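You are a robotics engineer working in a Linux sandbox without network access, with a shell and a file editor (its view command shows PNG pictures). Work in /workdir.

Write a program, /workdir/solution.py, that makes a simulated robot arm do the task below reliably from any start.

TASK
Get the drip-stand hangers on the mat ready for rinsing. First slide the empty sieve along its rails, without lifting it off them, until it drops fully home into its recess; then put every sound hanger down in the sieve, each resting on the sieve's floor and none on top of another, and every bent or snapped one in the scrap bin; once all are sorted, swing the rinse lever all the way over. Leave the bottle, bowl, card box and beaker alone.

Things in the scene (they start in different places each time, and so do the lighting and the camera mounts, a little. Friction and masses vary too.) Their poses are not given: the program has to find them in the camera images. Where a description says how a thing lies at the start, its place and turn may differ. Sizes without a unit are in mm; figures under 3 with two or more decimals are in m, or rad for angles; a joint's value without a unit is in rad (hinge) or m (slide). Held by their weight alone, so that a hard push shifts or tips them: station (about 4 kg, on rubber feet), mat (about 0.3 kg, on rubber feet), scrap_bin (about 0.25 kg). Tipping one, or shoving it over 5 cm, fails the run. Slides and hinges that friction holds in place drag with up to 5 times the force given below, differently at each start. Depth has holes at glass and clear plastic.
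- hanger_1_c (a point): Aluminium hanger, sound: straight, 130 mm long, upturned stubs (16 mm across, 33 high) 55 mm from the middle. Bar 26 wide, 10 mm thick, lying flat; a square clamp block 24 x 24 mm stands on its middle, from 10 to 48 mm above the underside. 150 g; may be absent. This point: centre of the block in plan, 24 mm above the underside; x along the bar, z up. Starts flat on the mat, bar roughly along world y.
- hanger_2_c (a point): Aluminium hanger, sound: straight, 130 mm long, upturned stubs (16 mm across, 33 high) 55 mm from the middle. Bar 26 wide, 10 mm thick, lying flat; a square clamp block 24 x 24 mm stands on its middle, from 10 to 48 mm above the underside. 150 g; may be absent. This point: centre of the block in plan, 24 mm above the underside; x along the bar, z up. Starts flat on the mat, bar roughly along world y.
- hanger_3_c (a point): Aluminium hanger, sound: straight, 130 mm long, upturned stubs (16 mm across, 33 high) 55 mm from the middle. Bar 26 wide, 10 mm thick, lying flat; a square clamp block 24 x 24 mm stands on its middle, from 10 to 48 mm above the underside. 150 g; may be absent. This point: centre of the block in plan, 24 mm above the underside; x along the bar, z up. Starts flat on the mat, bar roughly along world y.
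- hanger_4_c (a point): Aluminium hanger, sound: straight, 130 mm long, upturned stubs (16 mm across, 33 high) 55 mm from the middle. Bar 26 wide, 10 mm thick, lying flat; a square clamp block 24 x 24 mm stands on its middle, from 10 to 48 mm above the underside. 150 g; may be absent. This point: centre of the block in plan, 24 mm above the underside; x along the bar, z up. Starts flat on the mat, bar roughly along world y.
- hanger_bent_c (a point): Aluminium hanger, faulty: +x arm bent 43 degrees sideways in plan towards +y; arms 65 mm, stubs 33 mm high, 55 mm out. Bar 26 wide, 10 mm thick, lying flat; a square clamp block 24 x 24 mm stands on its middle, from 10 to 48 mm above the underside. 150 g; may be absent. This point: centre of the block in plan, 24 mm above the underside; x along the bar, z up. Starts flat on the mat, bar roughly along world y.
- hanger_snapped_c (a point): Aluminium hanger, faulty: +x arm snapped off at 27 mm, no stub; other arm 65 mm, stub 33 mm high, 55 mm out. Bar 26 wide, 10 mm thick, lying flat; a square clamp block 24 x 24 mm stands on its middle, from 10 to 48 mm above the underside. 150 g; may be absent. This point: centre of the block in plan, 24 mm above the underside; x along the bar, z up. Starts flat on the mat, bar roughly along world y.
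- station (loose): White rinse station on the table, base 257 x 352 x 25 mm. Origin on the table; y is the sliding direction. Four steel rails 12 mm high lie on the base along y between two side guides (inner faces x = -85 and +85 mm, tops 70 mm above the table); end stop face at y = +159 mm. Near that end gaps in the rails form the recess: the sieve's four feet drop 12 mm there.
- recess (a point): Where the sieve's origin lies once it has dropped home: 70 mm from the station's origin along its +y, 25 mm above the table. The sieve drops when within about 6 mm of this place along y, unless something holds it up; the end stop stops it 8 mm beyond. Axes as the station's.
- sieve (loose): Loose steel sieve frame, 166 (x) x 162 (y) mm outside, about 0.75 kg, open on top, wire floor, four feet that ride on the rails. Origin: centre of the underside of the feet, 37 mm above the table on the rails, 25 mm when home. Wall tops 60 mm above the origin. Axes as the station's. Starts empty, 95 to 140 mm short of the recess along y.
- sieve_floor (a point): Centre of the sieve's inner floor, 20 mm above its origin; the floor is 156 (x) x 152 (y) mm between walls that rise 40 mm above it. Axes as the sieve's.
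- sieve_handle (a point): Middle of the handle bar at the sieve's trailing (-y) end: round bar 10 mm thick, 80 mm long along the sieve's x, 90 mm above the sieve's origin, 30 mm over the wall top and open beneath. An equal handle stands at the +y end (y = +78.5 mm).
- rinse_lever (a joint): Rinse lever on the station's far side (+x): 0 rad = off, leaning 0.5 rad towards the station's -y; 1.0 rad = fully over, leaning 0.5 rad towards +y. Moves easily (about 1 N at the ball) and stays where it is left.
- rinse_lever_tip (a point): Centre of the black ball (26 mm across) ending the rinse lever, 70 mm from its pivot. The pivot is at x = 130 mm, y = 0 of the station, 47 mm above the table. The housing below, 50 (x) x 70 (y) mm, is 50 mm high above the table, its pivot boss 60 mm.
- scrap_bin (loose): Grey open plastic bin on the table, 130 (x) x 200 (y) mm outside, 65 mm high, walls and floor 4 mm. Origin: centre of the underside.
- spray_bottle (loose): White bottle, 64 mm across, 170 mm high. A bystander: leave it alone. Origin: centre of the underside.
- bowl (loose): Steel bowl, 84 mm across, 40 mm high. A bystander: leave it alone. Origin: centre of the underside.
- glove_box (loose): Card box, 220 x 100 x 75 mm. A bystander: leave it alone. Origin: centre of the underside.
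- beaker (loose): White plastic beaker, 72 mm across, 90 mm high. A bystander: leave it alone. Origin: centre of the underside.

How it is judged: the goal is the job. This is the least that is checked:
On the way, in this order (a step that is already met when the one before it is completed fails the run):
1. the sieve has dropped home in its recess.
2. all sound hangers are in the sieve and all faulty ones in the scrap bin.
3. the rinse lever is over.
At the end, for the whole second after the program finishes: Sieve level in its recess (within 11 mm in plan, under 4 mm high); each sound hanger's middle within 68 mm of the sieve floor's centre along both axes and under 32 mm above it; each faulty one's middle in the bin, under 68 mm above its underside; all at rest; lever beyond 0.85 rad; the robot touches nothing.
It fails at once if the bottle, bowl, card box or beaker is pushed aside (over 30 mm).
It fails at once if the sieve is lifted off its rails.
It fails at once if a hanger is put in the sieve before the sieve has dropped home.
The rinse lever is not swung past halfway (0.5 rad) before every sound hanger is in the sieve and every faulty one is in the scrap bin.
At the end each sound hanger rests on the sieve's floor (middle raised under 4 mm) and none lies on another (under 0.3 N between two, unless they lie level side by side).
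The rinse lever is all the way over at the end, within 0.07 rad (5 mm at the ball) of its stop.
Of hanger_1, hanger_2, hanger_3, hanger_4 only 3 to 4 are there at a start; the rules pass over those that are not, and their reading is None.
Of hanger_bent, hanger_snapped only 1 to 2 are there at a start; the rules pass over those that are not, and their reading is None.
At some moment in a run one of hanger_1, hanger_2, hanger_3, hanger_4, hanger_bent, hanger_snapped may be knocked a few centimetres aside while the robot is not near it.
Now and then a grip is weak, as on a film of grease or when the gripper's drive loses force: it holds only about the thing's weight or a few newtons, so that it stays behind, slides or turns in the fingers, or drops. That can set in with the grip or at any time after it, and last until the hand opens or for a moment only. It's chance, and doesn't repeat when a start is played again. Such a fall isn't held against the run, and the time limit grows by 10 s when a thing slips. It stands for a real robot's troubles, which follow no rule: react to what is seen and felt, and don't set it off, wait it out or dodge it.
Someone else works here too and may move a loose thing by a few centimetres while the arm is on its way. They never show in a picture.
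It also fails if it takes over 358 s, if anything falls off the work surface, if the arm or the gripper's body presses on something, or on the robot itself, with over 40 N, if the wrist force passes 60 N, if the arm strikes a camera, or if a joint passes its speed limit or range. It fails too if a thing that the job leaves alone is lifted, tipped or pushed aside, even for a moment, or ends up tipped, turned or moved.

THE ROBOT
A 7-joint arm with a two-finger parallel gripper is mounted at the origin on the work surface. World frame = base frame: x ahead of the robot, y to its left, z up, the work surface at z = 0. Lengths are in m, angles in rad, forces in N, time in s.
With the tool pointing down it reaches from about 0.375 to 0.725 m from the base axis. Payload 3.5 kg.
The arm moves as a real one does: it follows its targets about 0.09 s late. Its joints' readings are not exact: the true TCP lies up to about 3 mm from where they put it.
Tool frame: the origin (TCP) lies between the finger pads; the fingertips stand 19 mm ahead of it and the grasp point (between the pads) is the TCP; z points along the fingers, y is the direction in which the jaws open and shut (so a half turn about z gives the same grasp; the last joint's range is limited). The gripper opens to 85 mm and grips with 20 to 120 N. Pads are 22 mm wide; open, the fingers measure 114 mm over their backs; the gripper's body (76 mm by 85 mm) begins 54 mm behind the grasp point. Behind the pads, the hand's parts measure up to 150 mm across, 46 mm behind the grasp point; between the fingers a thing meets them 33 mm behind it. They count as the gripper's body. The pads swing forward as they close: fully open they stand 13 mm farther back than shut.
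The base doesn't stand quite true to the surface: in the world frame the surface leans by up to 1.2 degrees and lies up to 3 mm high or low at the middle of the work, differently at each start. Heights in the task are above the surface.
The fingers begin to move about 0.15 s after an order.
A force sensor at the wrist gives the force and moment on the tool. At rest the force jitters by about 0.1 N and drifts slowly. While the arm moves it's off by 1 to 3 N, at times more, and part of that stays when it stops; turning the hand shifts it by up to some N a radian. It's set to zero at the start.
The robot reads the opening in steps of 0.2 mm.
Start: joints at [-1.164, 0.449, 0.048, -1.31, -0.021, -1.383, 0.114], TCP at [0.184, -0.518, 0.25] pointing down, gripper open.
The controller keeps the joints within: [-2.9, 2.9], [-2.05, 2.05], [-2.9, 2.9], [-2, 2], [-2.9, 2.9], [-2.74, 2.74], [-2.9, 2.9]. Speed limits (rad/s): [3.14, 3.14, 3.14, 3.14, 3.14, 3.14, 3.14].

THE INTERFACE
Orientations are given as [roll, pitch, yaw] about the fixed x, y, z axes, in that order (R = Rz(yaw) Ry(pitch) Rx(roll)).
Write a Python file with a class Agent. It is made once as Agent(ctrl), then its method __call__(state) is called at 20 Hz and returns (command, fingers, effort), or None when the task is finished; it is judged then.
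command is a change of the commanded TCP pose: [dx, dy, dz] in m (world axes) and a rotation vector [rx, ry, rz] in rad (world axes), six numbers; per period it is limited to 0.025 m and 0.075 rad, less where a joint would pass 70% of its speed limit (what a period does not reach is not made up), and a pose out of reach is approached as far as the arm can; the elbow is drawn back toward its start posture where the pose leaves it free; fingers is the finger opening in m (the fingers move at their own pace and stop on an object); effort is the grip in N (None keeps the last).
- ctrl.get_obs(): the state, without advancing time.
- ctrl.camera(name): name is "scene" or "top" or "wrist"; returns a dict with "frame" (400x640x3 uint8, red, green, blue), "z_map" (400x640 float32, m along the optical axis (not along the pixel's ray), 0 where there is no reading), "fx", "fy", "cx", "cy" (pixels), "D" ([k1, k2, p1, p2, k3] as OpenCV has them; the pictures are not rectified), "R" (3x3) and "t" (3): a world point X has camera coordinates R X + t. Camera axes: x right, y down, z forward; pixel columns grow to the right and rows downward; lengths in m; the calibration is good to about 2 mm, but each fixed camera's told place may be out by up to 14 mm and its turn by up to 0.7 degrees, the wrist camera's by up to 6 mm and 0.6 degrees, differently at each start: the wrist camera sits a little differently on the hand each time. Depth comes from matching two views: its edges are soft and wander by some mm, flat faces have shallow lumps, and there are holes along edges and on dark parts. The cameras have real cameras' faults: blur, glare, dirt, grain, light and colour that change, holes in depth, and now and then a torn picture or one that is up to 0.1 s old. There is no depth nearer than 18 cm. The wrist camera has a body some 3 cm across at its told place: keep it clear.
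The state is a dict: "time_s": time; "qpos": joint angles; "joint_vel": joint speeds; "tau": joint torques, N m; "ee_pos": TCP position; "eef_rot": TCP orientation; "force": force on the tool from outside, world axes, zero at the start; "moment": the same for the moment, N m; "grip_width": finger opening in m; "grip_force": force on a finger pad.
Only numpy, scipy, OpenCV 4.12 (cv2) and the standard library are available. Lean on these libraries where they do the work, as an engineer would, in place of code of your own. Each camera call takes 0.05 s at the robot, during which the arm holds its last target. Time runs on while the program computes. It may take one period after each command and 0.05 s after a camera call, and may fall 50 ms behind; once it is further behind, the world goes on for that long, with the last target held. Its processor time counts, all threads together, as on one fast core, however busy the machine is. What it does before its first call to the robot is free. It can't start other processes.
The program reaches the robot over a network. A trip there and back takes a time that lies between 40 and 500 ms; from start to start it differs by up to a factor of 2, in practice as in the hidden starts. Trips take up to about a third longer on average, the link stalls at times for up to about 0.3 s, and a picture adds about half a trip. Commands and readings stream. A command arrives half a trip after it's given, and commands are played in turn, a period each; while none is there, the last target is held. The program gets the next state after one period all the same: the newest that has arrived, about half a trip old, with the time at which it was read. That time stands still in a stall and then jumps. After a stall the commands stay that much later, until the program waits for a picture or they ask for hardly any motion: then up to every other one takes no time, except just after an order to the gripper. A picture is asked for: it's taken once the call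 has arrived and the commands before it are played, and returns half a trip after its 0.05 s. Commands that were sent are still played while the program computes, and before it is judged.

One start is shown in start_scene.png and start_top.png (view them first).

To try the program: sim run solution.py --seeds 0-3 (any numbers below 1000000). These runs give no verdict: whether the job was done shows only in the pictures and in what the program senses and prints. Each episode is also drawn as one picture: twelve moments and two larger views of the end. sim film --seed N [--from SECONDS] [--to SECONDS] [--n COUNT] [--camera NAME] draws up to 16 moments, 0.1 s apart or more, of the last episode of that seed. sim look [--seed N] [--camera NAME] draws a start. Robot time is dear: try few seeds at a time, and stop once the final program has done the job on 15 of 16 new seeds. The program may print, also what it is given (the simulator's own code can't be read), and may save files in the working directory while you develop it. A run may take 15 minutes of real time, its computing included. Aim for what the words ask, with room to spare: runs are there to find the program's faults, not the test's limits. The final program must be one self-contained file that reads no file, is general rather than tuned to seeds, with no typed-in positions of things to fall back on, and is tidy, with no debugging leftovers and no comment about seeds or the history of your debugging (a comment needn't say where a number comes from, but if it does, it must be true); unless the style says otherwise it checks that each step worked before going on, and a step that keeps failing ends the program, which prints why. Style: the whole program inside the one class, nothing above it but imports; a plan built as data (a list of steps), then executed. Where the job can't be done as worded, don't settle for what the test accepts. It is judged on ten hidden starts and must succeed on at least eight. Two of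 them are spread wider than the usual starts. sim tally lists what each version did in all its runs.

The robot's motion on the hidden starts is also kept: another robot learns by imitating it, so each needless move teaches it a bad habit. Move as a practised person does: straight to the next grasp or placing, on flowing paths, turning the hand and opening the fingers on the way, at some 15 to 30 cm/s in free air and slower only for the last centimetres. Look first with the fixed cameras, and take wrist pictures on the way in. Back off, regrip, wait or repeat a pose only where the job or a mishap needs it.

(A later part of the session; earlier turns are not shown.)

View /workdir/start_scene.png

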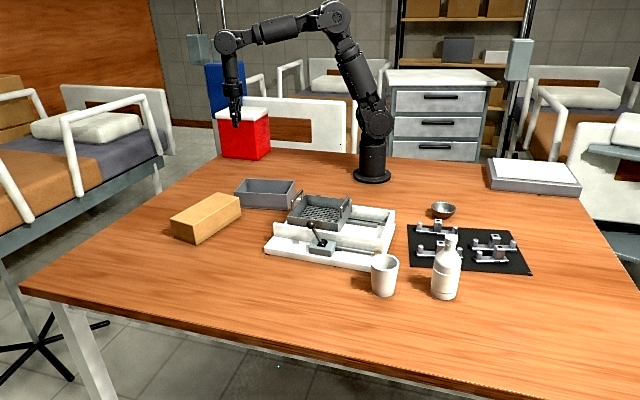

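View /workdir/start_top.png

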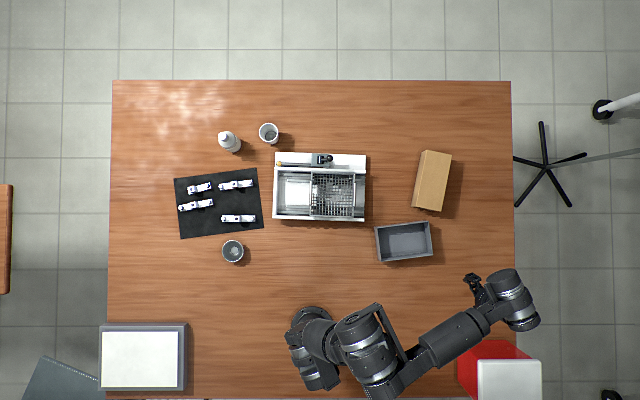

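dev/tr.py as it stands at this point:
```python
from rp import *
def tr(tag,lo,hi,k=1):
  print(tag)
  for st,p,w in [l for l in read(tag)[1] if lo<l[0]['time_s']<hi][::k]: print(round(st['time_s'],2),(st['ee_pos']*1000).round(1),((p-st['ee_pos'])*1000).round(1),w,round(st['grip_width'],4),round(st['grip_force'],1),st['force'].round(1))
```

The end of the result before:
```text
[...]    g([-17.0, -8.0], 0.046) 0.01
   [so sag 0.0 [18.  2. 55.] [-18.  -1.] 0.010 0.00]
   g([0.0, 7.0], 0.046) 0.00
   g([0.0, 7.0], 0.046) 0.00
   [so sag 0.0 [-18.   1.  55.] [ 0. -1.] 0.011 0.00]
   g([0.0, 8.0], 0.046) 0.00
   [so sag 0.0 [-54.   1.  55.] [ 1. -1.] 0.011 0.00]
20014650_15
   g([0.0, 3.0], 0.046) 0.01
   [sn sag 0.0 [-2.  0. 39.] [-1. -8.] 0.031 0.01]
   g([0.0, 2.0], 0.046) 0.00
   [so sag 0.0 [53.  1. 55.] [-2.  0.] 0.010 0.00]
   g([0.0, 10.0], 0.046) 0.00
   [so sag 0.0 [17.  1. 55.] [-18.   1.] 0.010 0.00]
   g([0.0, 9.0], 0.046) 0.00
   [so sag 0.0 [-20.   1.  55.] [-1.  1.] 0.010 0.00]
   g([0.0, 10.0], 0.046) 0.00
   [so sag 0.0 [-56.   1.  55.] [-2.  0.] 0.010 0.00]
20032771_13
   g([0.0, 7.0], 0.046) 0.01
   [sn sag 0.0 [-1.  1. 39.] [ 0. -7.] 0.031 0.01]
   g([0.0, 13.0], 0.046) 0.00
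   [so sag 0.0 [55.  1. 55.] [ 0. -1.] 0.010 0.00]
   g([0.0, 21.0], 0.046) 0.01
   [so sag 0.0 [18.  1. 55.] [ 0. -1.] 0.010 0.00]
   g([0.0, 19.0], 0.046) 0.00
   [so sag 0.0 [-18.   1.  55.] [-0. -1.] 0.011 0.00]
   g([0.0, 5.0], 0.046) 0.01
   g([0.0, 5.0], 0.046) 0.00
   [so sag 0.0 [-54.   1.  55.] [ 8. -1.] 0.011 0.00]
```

```bash
cd /workdir/dev; rm runs/1954*; python3 mk.py; cd ..; sim run dev/logged.py --seeds 3-3; sim run dev/logged.py --seeds 8-14
```

```text
seed 3: ran (74.07 s, 2.25 s of it while the program computed)
  peaks (forces smoothed over 0.04 s; joint_speed as a share of its limit): {'wrist_N': 9.25, 'joint_speed': 0.43}; upsets: ['scrap_bin was moved 25 mm at 2.9 s', 'hanger_snapped knocked at 29.9 s']
  printed:
    tag 20337962_34
    lever 0.9682308372147852
    Sieve home, hangers sorted, lever over.
    ['so', 'so', 'be', 'so', 'sn']
seed 3 drawn, picture: /workdir/pics/film_25_3.png
1 run
seed 8: ran (85.15 s, 2.9 s of it while the program computed)
  peaks (forces smoothed over 0.04 s; joint_speed as a share of its limit): {'wrist_N': 11.94, 'joint_speed': 0.25}; upsets: ['hanger_bent knocked at 14.8 s', 'scrap_bin was moved 16 mm at 17.1 s']
  printed:
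    tag 20436939_86
    lever 0.9933173093148367
    Sieve home, hangers sorted, lever over.
    ['be', 'sn', 'so', 'so', 'so', 'so']
seed 9: ran (87.9 s, 2.89 s of it while the program computed)
  peaks (forces smoothed over 0.04 s; joint_speed as a share of its limit): {'wrist_N': 10.21, 'joint_speed': 0.26}; upsets: ['scrap_bin was moved 22 mm at 18.1 s', 'hanger_snapped knocked at 36.4 s']
  printed:
    tag 20437035_54
    lever 1.003335525418056
    Sieve home, hangers sorted, lever over.
    ['so', 'so', 'so', 'sn', 'so', 'be']
seed 10: ran (84.02 s, 3.26 s of it while the program computed)
  peaks (forces smoothed over 0.04 s; joint_speed as a share of its limit): {'wrist_N': 44.56, 'joint_speed': 0.45}; upsets: ['hanger_3 knocked at 16.7 s']
  printed:
    tag 20436978_7
    52.0 s, sort a hanger: it stayed behind
    SAG 0.007949082513180153 69.925
    73.3 s, sort a hanger: it may not lie as it should
    lever 0.9795111520736912
    Sieve home, hangers sorted, lever over.
    ['so', 'so', 'so', 'so', 'be']
seed 11: ran (63.58 s, 1.96 s of it while the program computed)
  peaks (forces smoothed over 0.04 s; joint_speed as a share of its limit): {'wrist_N': 11.99, 'joint_speed': 0.3}; upsets: ['hanger_3 knocked at 20.9 s']
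  printed:
    tag 20436950_6
    lever 0.999418073915276
    Sieve home, hangers sorted, lever over.
    ['so', 'so', 'be', 'so']
seed 12: ran (66.21 s, 2.18 s of it while the program computed)
  peaks (forces smoothed over 0.04 s; joint_speed as a share of its limit): {'wrist_N': 8.28, 'joint_speed': 0.36}; upsets: ['hanger_2 knocked at 15.2 s']
  printed:
    tag 20519972_85
    25.8 s, sort a hanger: it lies somewhere else
    lever 1.0172595934446107
    Sieve home, hangers sorted, lever over.
    ['so', 'so', 'sn', 'so']
seed 13: ran (74.66 s, 2.67 s of it while the program computed)
  peaks (forces smoothed over 0.04 s; joint_speed as a share of its limit): {'wrist_N': 6.64, 'joint_speed': 0.3}; upsets: ['scrap_bin was moved 32 mm at 2.8 s', 'hanger_1 knocked at 43.4 s']
  printed:
    tag 20548062_44
    lever 1.000213183718079
    Sieve home, hangers sorted, lever over.
    ['so', 'be', 'so', 'so', 'so']
seed 14: ran (67.49 s, 2.02 s of it while the program computed)
  peaks (forces smoothed over 0.04 s; joint_speed as a share of its limit): {'wrist_N': 10.79, 'joint_speed': 0.21}; upsets: ['hanger_snapped knocked at 42.7 s']
  printed:
    tag 20551528_85
    28.1 s, sort a hanger: it stayed behind
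    lever 0.9612654842019513
    Sieve home, hangers sorted, lever over.
    ['so', 'so', 'so', 'sn']
seed 8 drawn, picture: /workdir/pics/film_32_8.png
seed 9 drawn, picture: /workdir/pics/film_32_9.png
seed 10 drawn, picture: /workdir/pics/film_32_10.png
seed 11 drawn, picture: /workdir/pics/film_32_11.png
seed 12 drawn, picture: /workdir/pics/film_32_12.png
seed 13 drawn, picture: /workdir/pics/film_32_13.png
seed 14 drawn, picture: /workdir/pics/film_32_14.png
7 run
```

```bash
cd /workdir/dev; awk '$1>64' runs/20436978_7.txt | cut -c1-150; awk '$1>18&&$1<32' runs/20519972_85.txt | cut -c1-150;python3 -c "
from tr import *
tr('20436978_7',66,74,3);tr('20551528_85',63,66,2)
pics,_=read('20519972_85');ks=[k for k,p in enumerate(pics) if 21<p[2]<27];print(ks);cv2.imwrite('a.png',np.vstack([show(pics[k][1]) for k in ks[:3]]))
"
```

View /workdir/dev/a.png

View /workdir/pics/film_32_10.png

```text
64.6   fit 13 sound [429.2 250.8   5.9] [ 0.5 -1.  92.8] 0.94 0.01 [-117.8  370.   -25.4]
64.6   fit 13 snapped [429.5 247.3   5.8] [ -0.6   1.  -87. ] 0.88 0.05 [-117.5  366.6  -25.5]
64.6 grasp (array([0.4296, 0.2502, 0.0409]), array([180.,   0.,   3.]), 0.046)
66.8 berth [-56.    1.1  55. ] [180.  -1.  -2.] 0.0099 .......................#############.....#############.....##############.....
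69.9   fit 14 sieve [ 535.2 -124.    23.2] [ 1.   0.7 -1.9] 0.27 0.01 [ 1.  -0.4  0.2]
69.9   fit 14 station [ 531.9 -197.7   -3.1] [ 1.   0.9 -1.9] 0.17 0.0 [ -0.5 -74.3 -25.1]
69.9 station True [ 0.4 74.3 25.1]
69.9 berth [-55.8   1.1  55. ] [180.  -1.  -2.] 0.0099 .......................#############.....#############......#############.....
72.9 CONTACT [-1.4 -1.   7.9] [-0.3 -1.6  5.7]
75.2   fit 15 sieve [ 533.9 -123.7   23.2] [ 1.   0.8 -1.8] 0.74 0.01 [-1.4  0.2  0. ]
75.2   fit 15 station [ 531.4 -195.6   -3. ] [ 1.   0.9 -1.6] 0.18 0.0 [  0.1 -72.4 -25. ]
75.2 station True [ 0.1 72.4 25. ]
75.2   fit 15 sound [ 515.1 -122.1   43.7] [ 0.9 -1.1 87.8] 0.94 0.01 [-19.1   1.4  20.2]
75.2   fit 15 sound [ 550.8 -124.2   43.1] [ 0.3 -0.9 87.4] 0.91 0.04 [16.7  0.4 20.1]
75.2   fit 15 sound [ 588.3 -125.3   42.4] [ 0.   0.  88.2] 0.0 0.0 [54.1  0.5 19.9]
75.2   fit 15 sound [ 473.9 -119.2   44.5] [  0.7  -1.  101.8] 0.5 0.39 [-60.4   3.   20.3]
75.2   fit 15 bent [ 461.  -116.8   44.7] [  -1.3    0.2 -132.6] 0.38 0.46 [-73.4   5.   20.4]
75.2   fit 15 snapped [ 462.1 -119.4   45. ] [  -0.7   -0.2 -119.7] 0.39 0.45 [-72.2   2.4  20.7]
75.2   fit 15 sound [ 482.5 -120.6   44.2] [ -1.3   0.9 -92.6] 0.91 0.04 [-51.8   1.9  20.2]
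75.2   fit 15 sound [ 482.5 -120.6   44.2] [ 1.3 -0.9 87.4] 0.91 0.04 [-51.8   1.8  20.2]
75.2   fit 15 sound [ 482.3 -121.    44.3] [ 1.3 -0.9 87.6] 0.91 0.04 [-51.9   1.5  20.3]
75.2   fit 15 sound [ 482.6 -121.4   44.2] [ -1.    0.8 -92.6] 0.93 0.02 [-51.7   1.1  20.3]
75.2   fit 15 sound [ 494.5 -119.9   45.8] [ 13.6   1.1 -92.4] 0.46 0.35 [-39.8   3.   22. ]
75.2   fit 15 sound [ 494.6 -120.2   45.9] [-14.3  -1.2  87.3] 0.46 0.34 [-39.7   2.7  22.1]
75.2   fit 15 sound [ 482.8 -116.4   44.4] [ -1.1   0.9 -92.7] 0.78 0.12 [-51.6   6.1  20.4]
75.2   fit 15 sound [ 482.4 -124.1   44.1] [ -1.    0.8 -92.7] 0.88 0.04 [-51.7  -1.6  20.2]
77.3   fit 16 sieve [ 533.9 -123.4   23.1] [ 1.1  0.9 -1.9] 0.73 0.0 [-0.   0.4 -0.2]
77.3   fit 16 station [ 531.9 -195.1   -3.3] [ 1.   0.8 -1.9] 0.25 0.0 [  0.8 -72.3 -24.9]
77.3 station True [-0.8 72.2 25.1]
77.3   fit 16 sound [ 482.4 -121.8   44. ] [ -1.3   1.  -92.1] 0.77 0.02 [-51.8   0.2  20.1]
77.3   fit 16 sound [ 515.3 -122.1   43.5] [ 1.1 -1.  87.6] 0.91 0.01 [-18.9   1.   20.1]
77.3   fit 16 sound [ 551.5 -123.1   43. ] [ 0.7 -1.  88.2] 0.93 0.01 [17.3  1.3 20.1]
77.3   fit 16 sound [ 589.  -125.2   42.4] [ 0.3 -1.  87.4] 0.94 0.01 [54.8  0.4 20.1]
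82.6 lever 0.9795111520736912
18.3   fit 5 bin [ 4.288e+02 -3.606e+02  3.000e-01] [ 0.1 -0.6  3.3] 0.95 0.0 [ -77.2 -407.4  -20.5]
18.3 berth [-0.6  0.1 39. ] [180. -16.   3.] 0.031 ..............................................................................
25.2   fit 6 sound [404.3 279.9  -5.4] [ 0.2  0.  87.9] 0.27 0.0 [-126.7  231.6  -25.9]
25.2   fit 6 sound [476.4 444.1  -4.4] [-0.   0.  95.2] 0.62 0.01 [-60.9 398.5 -25.6]
25.7   fit 7 sound [404.6 280.1  -5.3] [-0.1  0.1 87.5] 0.25 0.0 [-126.3  231.8  -25.9]
25.7   fit 7 sound [476.3 444.1  -4.4] [ 0.4  0.1 94.9] 0.61 0.01 [-61.1 398.5 -25.6]
27.8   fit 9 sound [699.1 445.4  -5.1] [-0.3 -0.2 80.5] 0.91 0.02 [161.5 408.4 -28.5]
27.8   fit 9 snapped [698.7 447.1  -5. ] [-1.  -0.4 81.1] 0.85 0.07 [161.  410.1 -28.4]
29.4   fit 10 sound [697.4 444.2  -6.3] [-0.5 -0.1 79. ] 0.95 0.02 [159.9 407.2 -29.7]
29.4   fit 10 snapped [698.8 448.8  -6.3] [-0.2 -0.2 78.5] 0.82 0.08 [161.1 411.8 -29.7]
29.4 grasp (array([0.6971, 0.4441, 0.0287]), array([180., -17., -11.]), 0.046)
20436978_7
66.03 [429.2 249.5  68. ] [  0.4   0.7 -26.9] 0.046 0.046 0.0 [-0.2 -1.5  0. ]
66.18 [429.1 249.5  55.2] [  0.4   0.7 -14.3] 0.01 0.046 0.0 [-0.  -1.1 -0.3]
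66.33 [429.3 249.6  46.2] [ 0.3  0.6 -5.3] 0.01 0.046 0.0 [ 1.8 -1.  -0.3]
66.47 [429.2 249.5  41.2] [ 0.4  0.7 -0.3] 0.01 0.046 0.0 [ 0.7 -1.2  0.1]
66.64 [428.9 249.3  40.6] [0.6 0.9 0.3] 0.01 0.0413 0.0 [ 0.6 -1.2  0. ]
66.76 [428.8 248.8  40.5] [0.8 1.4 0.4] 0.01 0.0241 7.2 [-0.4 -5.9  8. ]
66.92 [428.9 248.8  40.7] [0.7 1.4 1.3] 0.01 0.0239 19.7 [ 0.6 -2.4  4.4]
67.08 [429.  248.8  40.6] [ 0.6  1.4 13.6] 0.01 0.0239 20.6 [-0.8 -3.5  5.9]
67.2 [429.  248.8  40.6] [ 0.6  1.4 40.3] 0.01 0.0239 20.7 [-0.9 -3.7  6.1]
67.33 [429.1 249.4  40.5] [ 0.7  0.  70.3] 0.01 0.0237 21.2 [ 0.7 -1.9 -0.4]
67.54 [428.3 249.2  50. ] [  3.2 -10.3  89.5] 0.01 0.0237 26.7 [ 0.  -1.  -2.9]
67.68 [428.8 249.4  74.1] [  7.1 -36.1  92.3] 0.01 0.0237 26.7 [ 0.  -1.8 -1.8]
67.82 [429.1 249.3 100.7] [ 12.2 -67.2  89.4] 0.01 0.0237 26.7 [ 1.  -1.1  0.3]
67.92 [429.6 247.2 122. ] [  17.8 -100.9   79.1] 0.01 0.0237 26.7 [ 0.1 -0.5 -1.3]
68.11 [434.1 224.6 155.9] [  20.1 -117.7   45.6] 0.01 0.0237 26.7 [ 0.8 -2.5 -2.1]
68.28 [440.6 189.  185. ] [  20.5 -122.1   15.7] 0.01 0.0237 26.7 [ 0.7 -1.9 -0.1]
68.42 [446.5 156.3 198.4] [  21.5 -129.2    1.4] 0.01 0.0237 26.7 [ 1.3 -2.4  0.5]
68.54 [451.9 126.3 201.9] [  23.  -139.1   -2.9] 0.01 0.0237 26.7 [ 2.1 -2.  -1.6]
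68.71 [458.9  81.7 201.8] [  22.8 -134.4   -3.6] 0.01 0.0237 26.7 [-0.2 -0.6 -1.5]
68.88 [465.2  37.  200.6] [  23.  -127.    -3.2] 0.01 0.0237 26.7 [ 1.1 -2.5 -1.5]
69.0 [471.2   3.9 200. ] [  20.5 -114.6   -3. ] 0.01 0.0237 26.7 [ 0.7 -0.5 -1.7]
69.18 [480.2 -44.7 199. ] [ 12.  -69.1  -2.1] 0.01 0.0237 26.7 [-0.3 -2.  -0.5]
69.33 [486.7 -83.3 198.2] [  5.5 -30.5  -1.3] 0.01 0.0237 26.7 [-1.2 -1.2 -2.5]
70.07 [ 492.3 -113.4  196.8] [-1.1 -0.5 -2.9] 0.01 0.0237 26.7 [ 0.3 -1.3 -1.5]
70.22 [ 492.1 -114.1  196.8] [ -8.5  -5.3 -21.1] 0.01 0.0237 26.7 [ 0.6 -1.5 -1.4]
70.39 [ 492.2 -114.6  196.3] [-12.1  -7.4 -38. ] 0.01 0.0237 26.7 [ 0.6 -1.4 -0.9]
70.53 [ 488.9 -116.7  189.8] [ -8.7  -5.3 -46.5] 0.01 0.0237 26.7 [-1.3 -1.3 -1.8]
70.61 [ 488.4 -118.1  186.8] [ -8.2  -3.9 -58.5] 0.01 0.0237 26.7 [ 0.5 -0.9 -0.9]
70.83 [ 480.  -124.   161.5] [  0.2   2.  -48.2] 0.01 0.0237 26.7 [-1.1 -2.  -1. ]
70.83 [ 480.  -124.   161.5] [  0.2   2.  -59.3] 0.01 0.0237 26.7 [-1.1 -2.  -1. ]
71.1 [ 479.8 -123.5  133.6] [  0.3   1.6 -34. ] 0.01 0.0237 26.7 [ 1.3 -2.1 -1.6]
71.22 [ 480.2 -122.9  126.1] [ -0.    0.9 -28.3] 0.01 0.0237 26.7 [ 1.3 -1.2 -0.6]
71.43 [ 479.6 -123.1  106.1] [  0.5   1.2 -10.1] 0.01 0.0237 26.7 [ 0.9 -1.2 -1.9]
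71.58 [ 479.7 -123.1  100.3] [ 0.5  1.2 -6.1] 0.01 0.0237 26.7 [ 0.3 -1.  -1.5]
71.73 [ 479.8 -123.1   98.5] [ 0.3  1.2 -6.1] 0.01 0.0237 26.7 [ 0.1 -1.3 -0.8]
71.85 [ 479.8 -123.2   97.2] [ 0.4  1.3 -6.6] 0.01 0.0237 26.7 [-0.2 -1.2 -1. ]
72.02 [ 479.8 -123.3   95.1] [ 0.4  1.4 -6.3] 0.01 0.0237 26.7 [ 0.2 -1.6 -1.6]
72.11 [ 479.7 -123.4   94. ] [ 0.4  1.4 -7. ] 0.01 0.0237 26.7 [ 0.2 -1.3 -1.7]
72.32 [ 479.7 -123.4   91.5] [ 0.4  1.4 -6.3] 0.01 0.0237 26.7 [ 0.5 -0.8 -1.4]
72.48 [ 479.7 -123.4   89.5] [ 0.5  1.4 -6.1] 0.01 0.0237 26.7 [ 0.4 -1.1 -0.8]
72.62 [ 479.7 -123.4   87.8] [ 0.4  1.4 -6.2] 0.01 0.0237 26.7 [ 0.2 -1.4 -1.6]
72.79 [ 479.7 -123.4   85.8] [ 0.5  1.4 -6. ] 0.01 0.0237 26.7 [ 0.2 -0.9 -1. ]
72.94 [ 479.9 -123.6   84.9] [-0.1  0.1  0.2] 0.01 0.0237 28.8 [-2.2 -0.8 12.4]
73.09 [ 480.3 -123.8   84.3] [-0.4  0.3  0.8] 0.046 0.0237 32.0 [-5.3  0.2 22.6]
73.23 [ 481.3 -124.2   84.1] [-1.5  0.6  1. ] 0.046 0.0237 34.3 [-5.7  1.7 37.2]
73.35 [ 481.8 -124.3   84. ] [-2.   0.8  1.3] 0.046 0.0237 35.5 [-7.6  3.1 46.1]
73.53 [ 481.4 -124.6   84.3] [-1.5  1.1  8. ] 0.046 0.0241 8.6 [0.9 0.4 6.5]
73.69 [ 479.4 -125.    84.1] [ 0.4  1.5 31.2] 0.046 0.0456 0.0 [ 0.2 -1.1 -0.1]
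73.83 [ 479.3 -125.    84. ] [ 0.6  1.6 61.2] 0.046 0.046 0.0 [ 0.5 -1.4  0.2]
73.99 [ 477.7 -124.8   86.7] [ 2.2  3.3 90.2] 0.046 0.046 0.0 [ 0.3 -0.6 -0.8]
20551528_85
63.03 [ 668.6 -165.4  129.3] [ -0.    3.2 -18.3] 0.042 0.0419 0.0 [-0.3 -0.1  0.4]
63.13 [ 668.5 -165.   124. ] [ -0.3   9.1 -12.5] 0.042 0.0419 0.0 [ 0.3  0.1 -0.1]
63.2 [ 668.7 -164.8  120.6] [-0.9 15.4 -6.6] 0.042 0.0419 0.0 [-0.3  0.1  0.8]
63.29 [ 668.5 -164.4  115. ] [-1.1 21.6  1.2] 0.042 0.0419 0.0 [ 0.3  0.4 -0.4]
63.42 [ 667.8 -161.   110.1] [-0.8 25.   7.7] 0.042 0.0419 0.0 [ 0.7 -0.3 -0.4]
63.52 [ 667.4 -156.9  109.7] [-0.7 27.8  9.1] 0.042 0.0419 2.5 [ 1.6 -5.1 -0. ]
63.64 [ 667.  -150.4  113.9] [-0.8 28.2  5.2] 0.042 0.0419 2.5 [ 1.6 -5.6  1.9]
63.73 [ 666.7 -144.4  116.9] [-0.9 29.2  1.7] 0.042 0.0419 3.2 [-0.2 -7.1  5.4]
63.83 [ 666.4 -138.4  119.2] [-0.9 30.1 -1.7] 0.042 0.0419 3.7 [ 0.2 -8.2  7.7]
63.91 [ 666.3 -133.5  120.2] [-1.2 31.7 -4.5] 0.042 0.0419 3.3 [-1.3 -7.   7.4]
64.03 [ 666.1 -124.3  120. ] [-1.2 27.  -5.8] 0.042 0.0419 2.6 [-0.3 -5.5  6.1]
64.14 [ 665.7 -115.3  118.8] [-0.9 20.9 -5.9] 0.042 0.0419 2.2 [ 0.5 -4.3  4.7]
64.22 [ 665.2 -109.   117.4] [-0.6 17.3 -5.7] 0.042 0.0419 2.0 [ 0.8 -4.2  4.6]
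64.31 [ 664.7 -102.5  115.5] [-0.2 13.1 -4.6] 0.042 0.0419 1.8 [ 1.1 -3.   2.6]
64.42 [664.5 -95.5 113.3] [-0.1  7.4 -2.5] 0.042 0.0419 1.8 [-0.6 -3.3  3.1]
64.53 [664.4 -92.9 112.1] [-0.   5.2 -1.3] 0.042 0.0419 2.3 [ 0.2 -3.9  3.2]
64.63 [664.3 -92.5 111.7] [ 0.   4.6 -0.9] 0.042 0.0419 2.6 [ 0.5 -4.3  5.2]
64.74 [664.3 -90.8 111.1] [ 0.2  0.9 -0.3] 0.042 0.0419 4.1 [ 0.8 -6.9  5. ]
64.83 [664.3 -90.8 111.1] [ 0.4 -2.2 -0.3] 0.042 0.0419 4.3 [ 0.5 -7.4  4.6]
64.92 [664.3 -90.8 111.1] [ 0.5 -4.5  3.4] 0.042 0.0419 4.0 [ 0.7 -6.7  4.1]
65.04 [664.3 -91.  111.1] [ 0.5 -4.7 17. ] 0.042 0.0419 3.0 [ 0.7 -4.6  4.5]
65.12 [664.2 -91.3 110.9] [-0.  -4.4 33.6] 0.042 0.0419 2.8 [ 0.5 -3.1  6.4]
65.22 [664.2 -91.4 111. ] [-6.9 -4.7 54. ] 0.042 0.0419 2.2 [ 1.1 -2.4  5. ]
65.32 [662.7 -91.1 114.7] [-17.4  -5.7  74.1] 0.042 0.0419 0.0 [-0.1 -0.4 -1.7]
65.42 [663.5 -91.4 130.6] [-27.7  -6.   76.7] 0.042 0.0419 0.0 [ 1.4  0.1 -0.5]
65.54 [660.1 -91.4 151.4] [-26.3  -6.   59.6] 0.042 0.0419 0.0 [ 1.2 -0.3 -1.4]
65.62 [653.9 -91.3 171.1] [-20.1  -6.1  40. ] 0.042 0.0419 0.0 [ 1.1  1.4 -1.5]
65.72 [644.4 -91.6 193.4] [-10.5  -4.7  17.3] 0.042 0.0419 0.0 [1.6 0.2 0.8]
[6, 7, 8]
```

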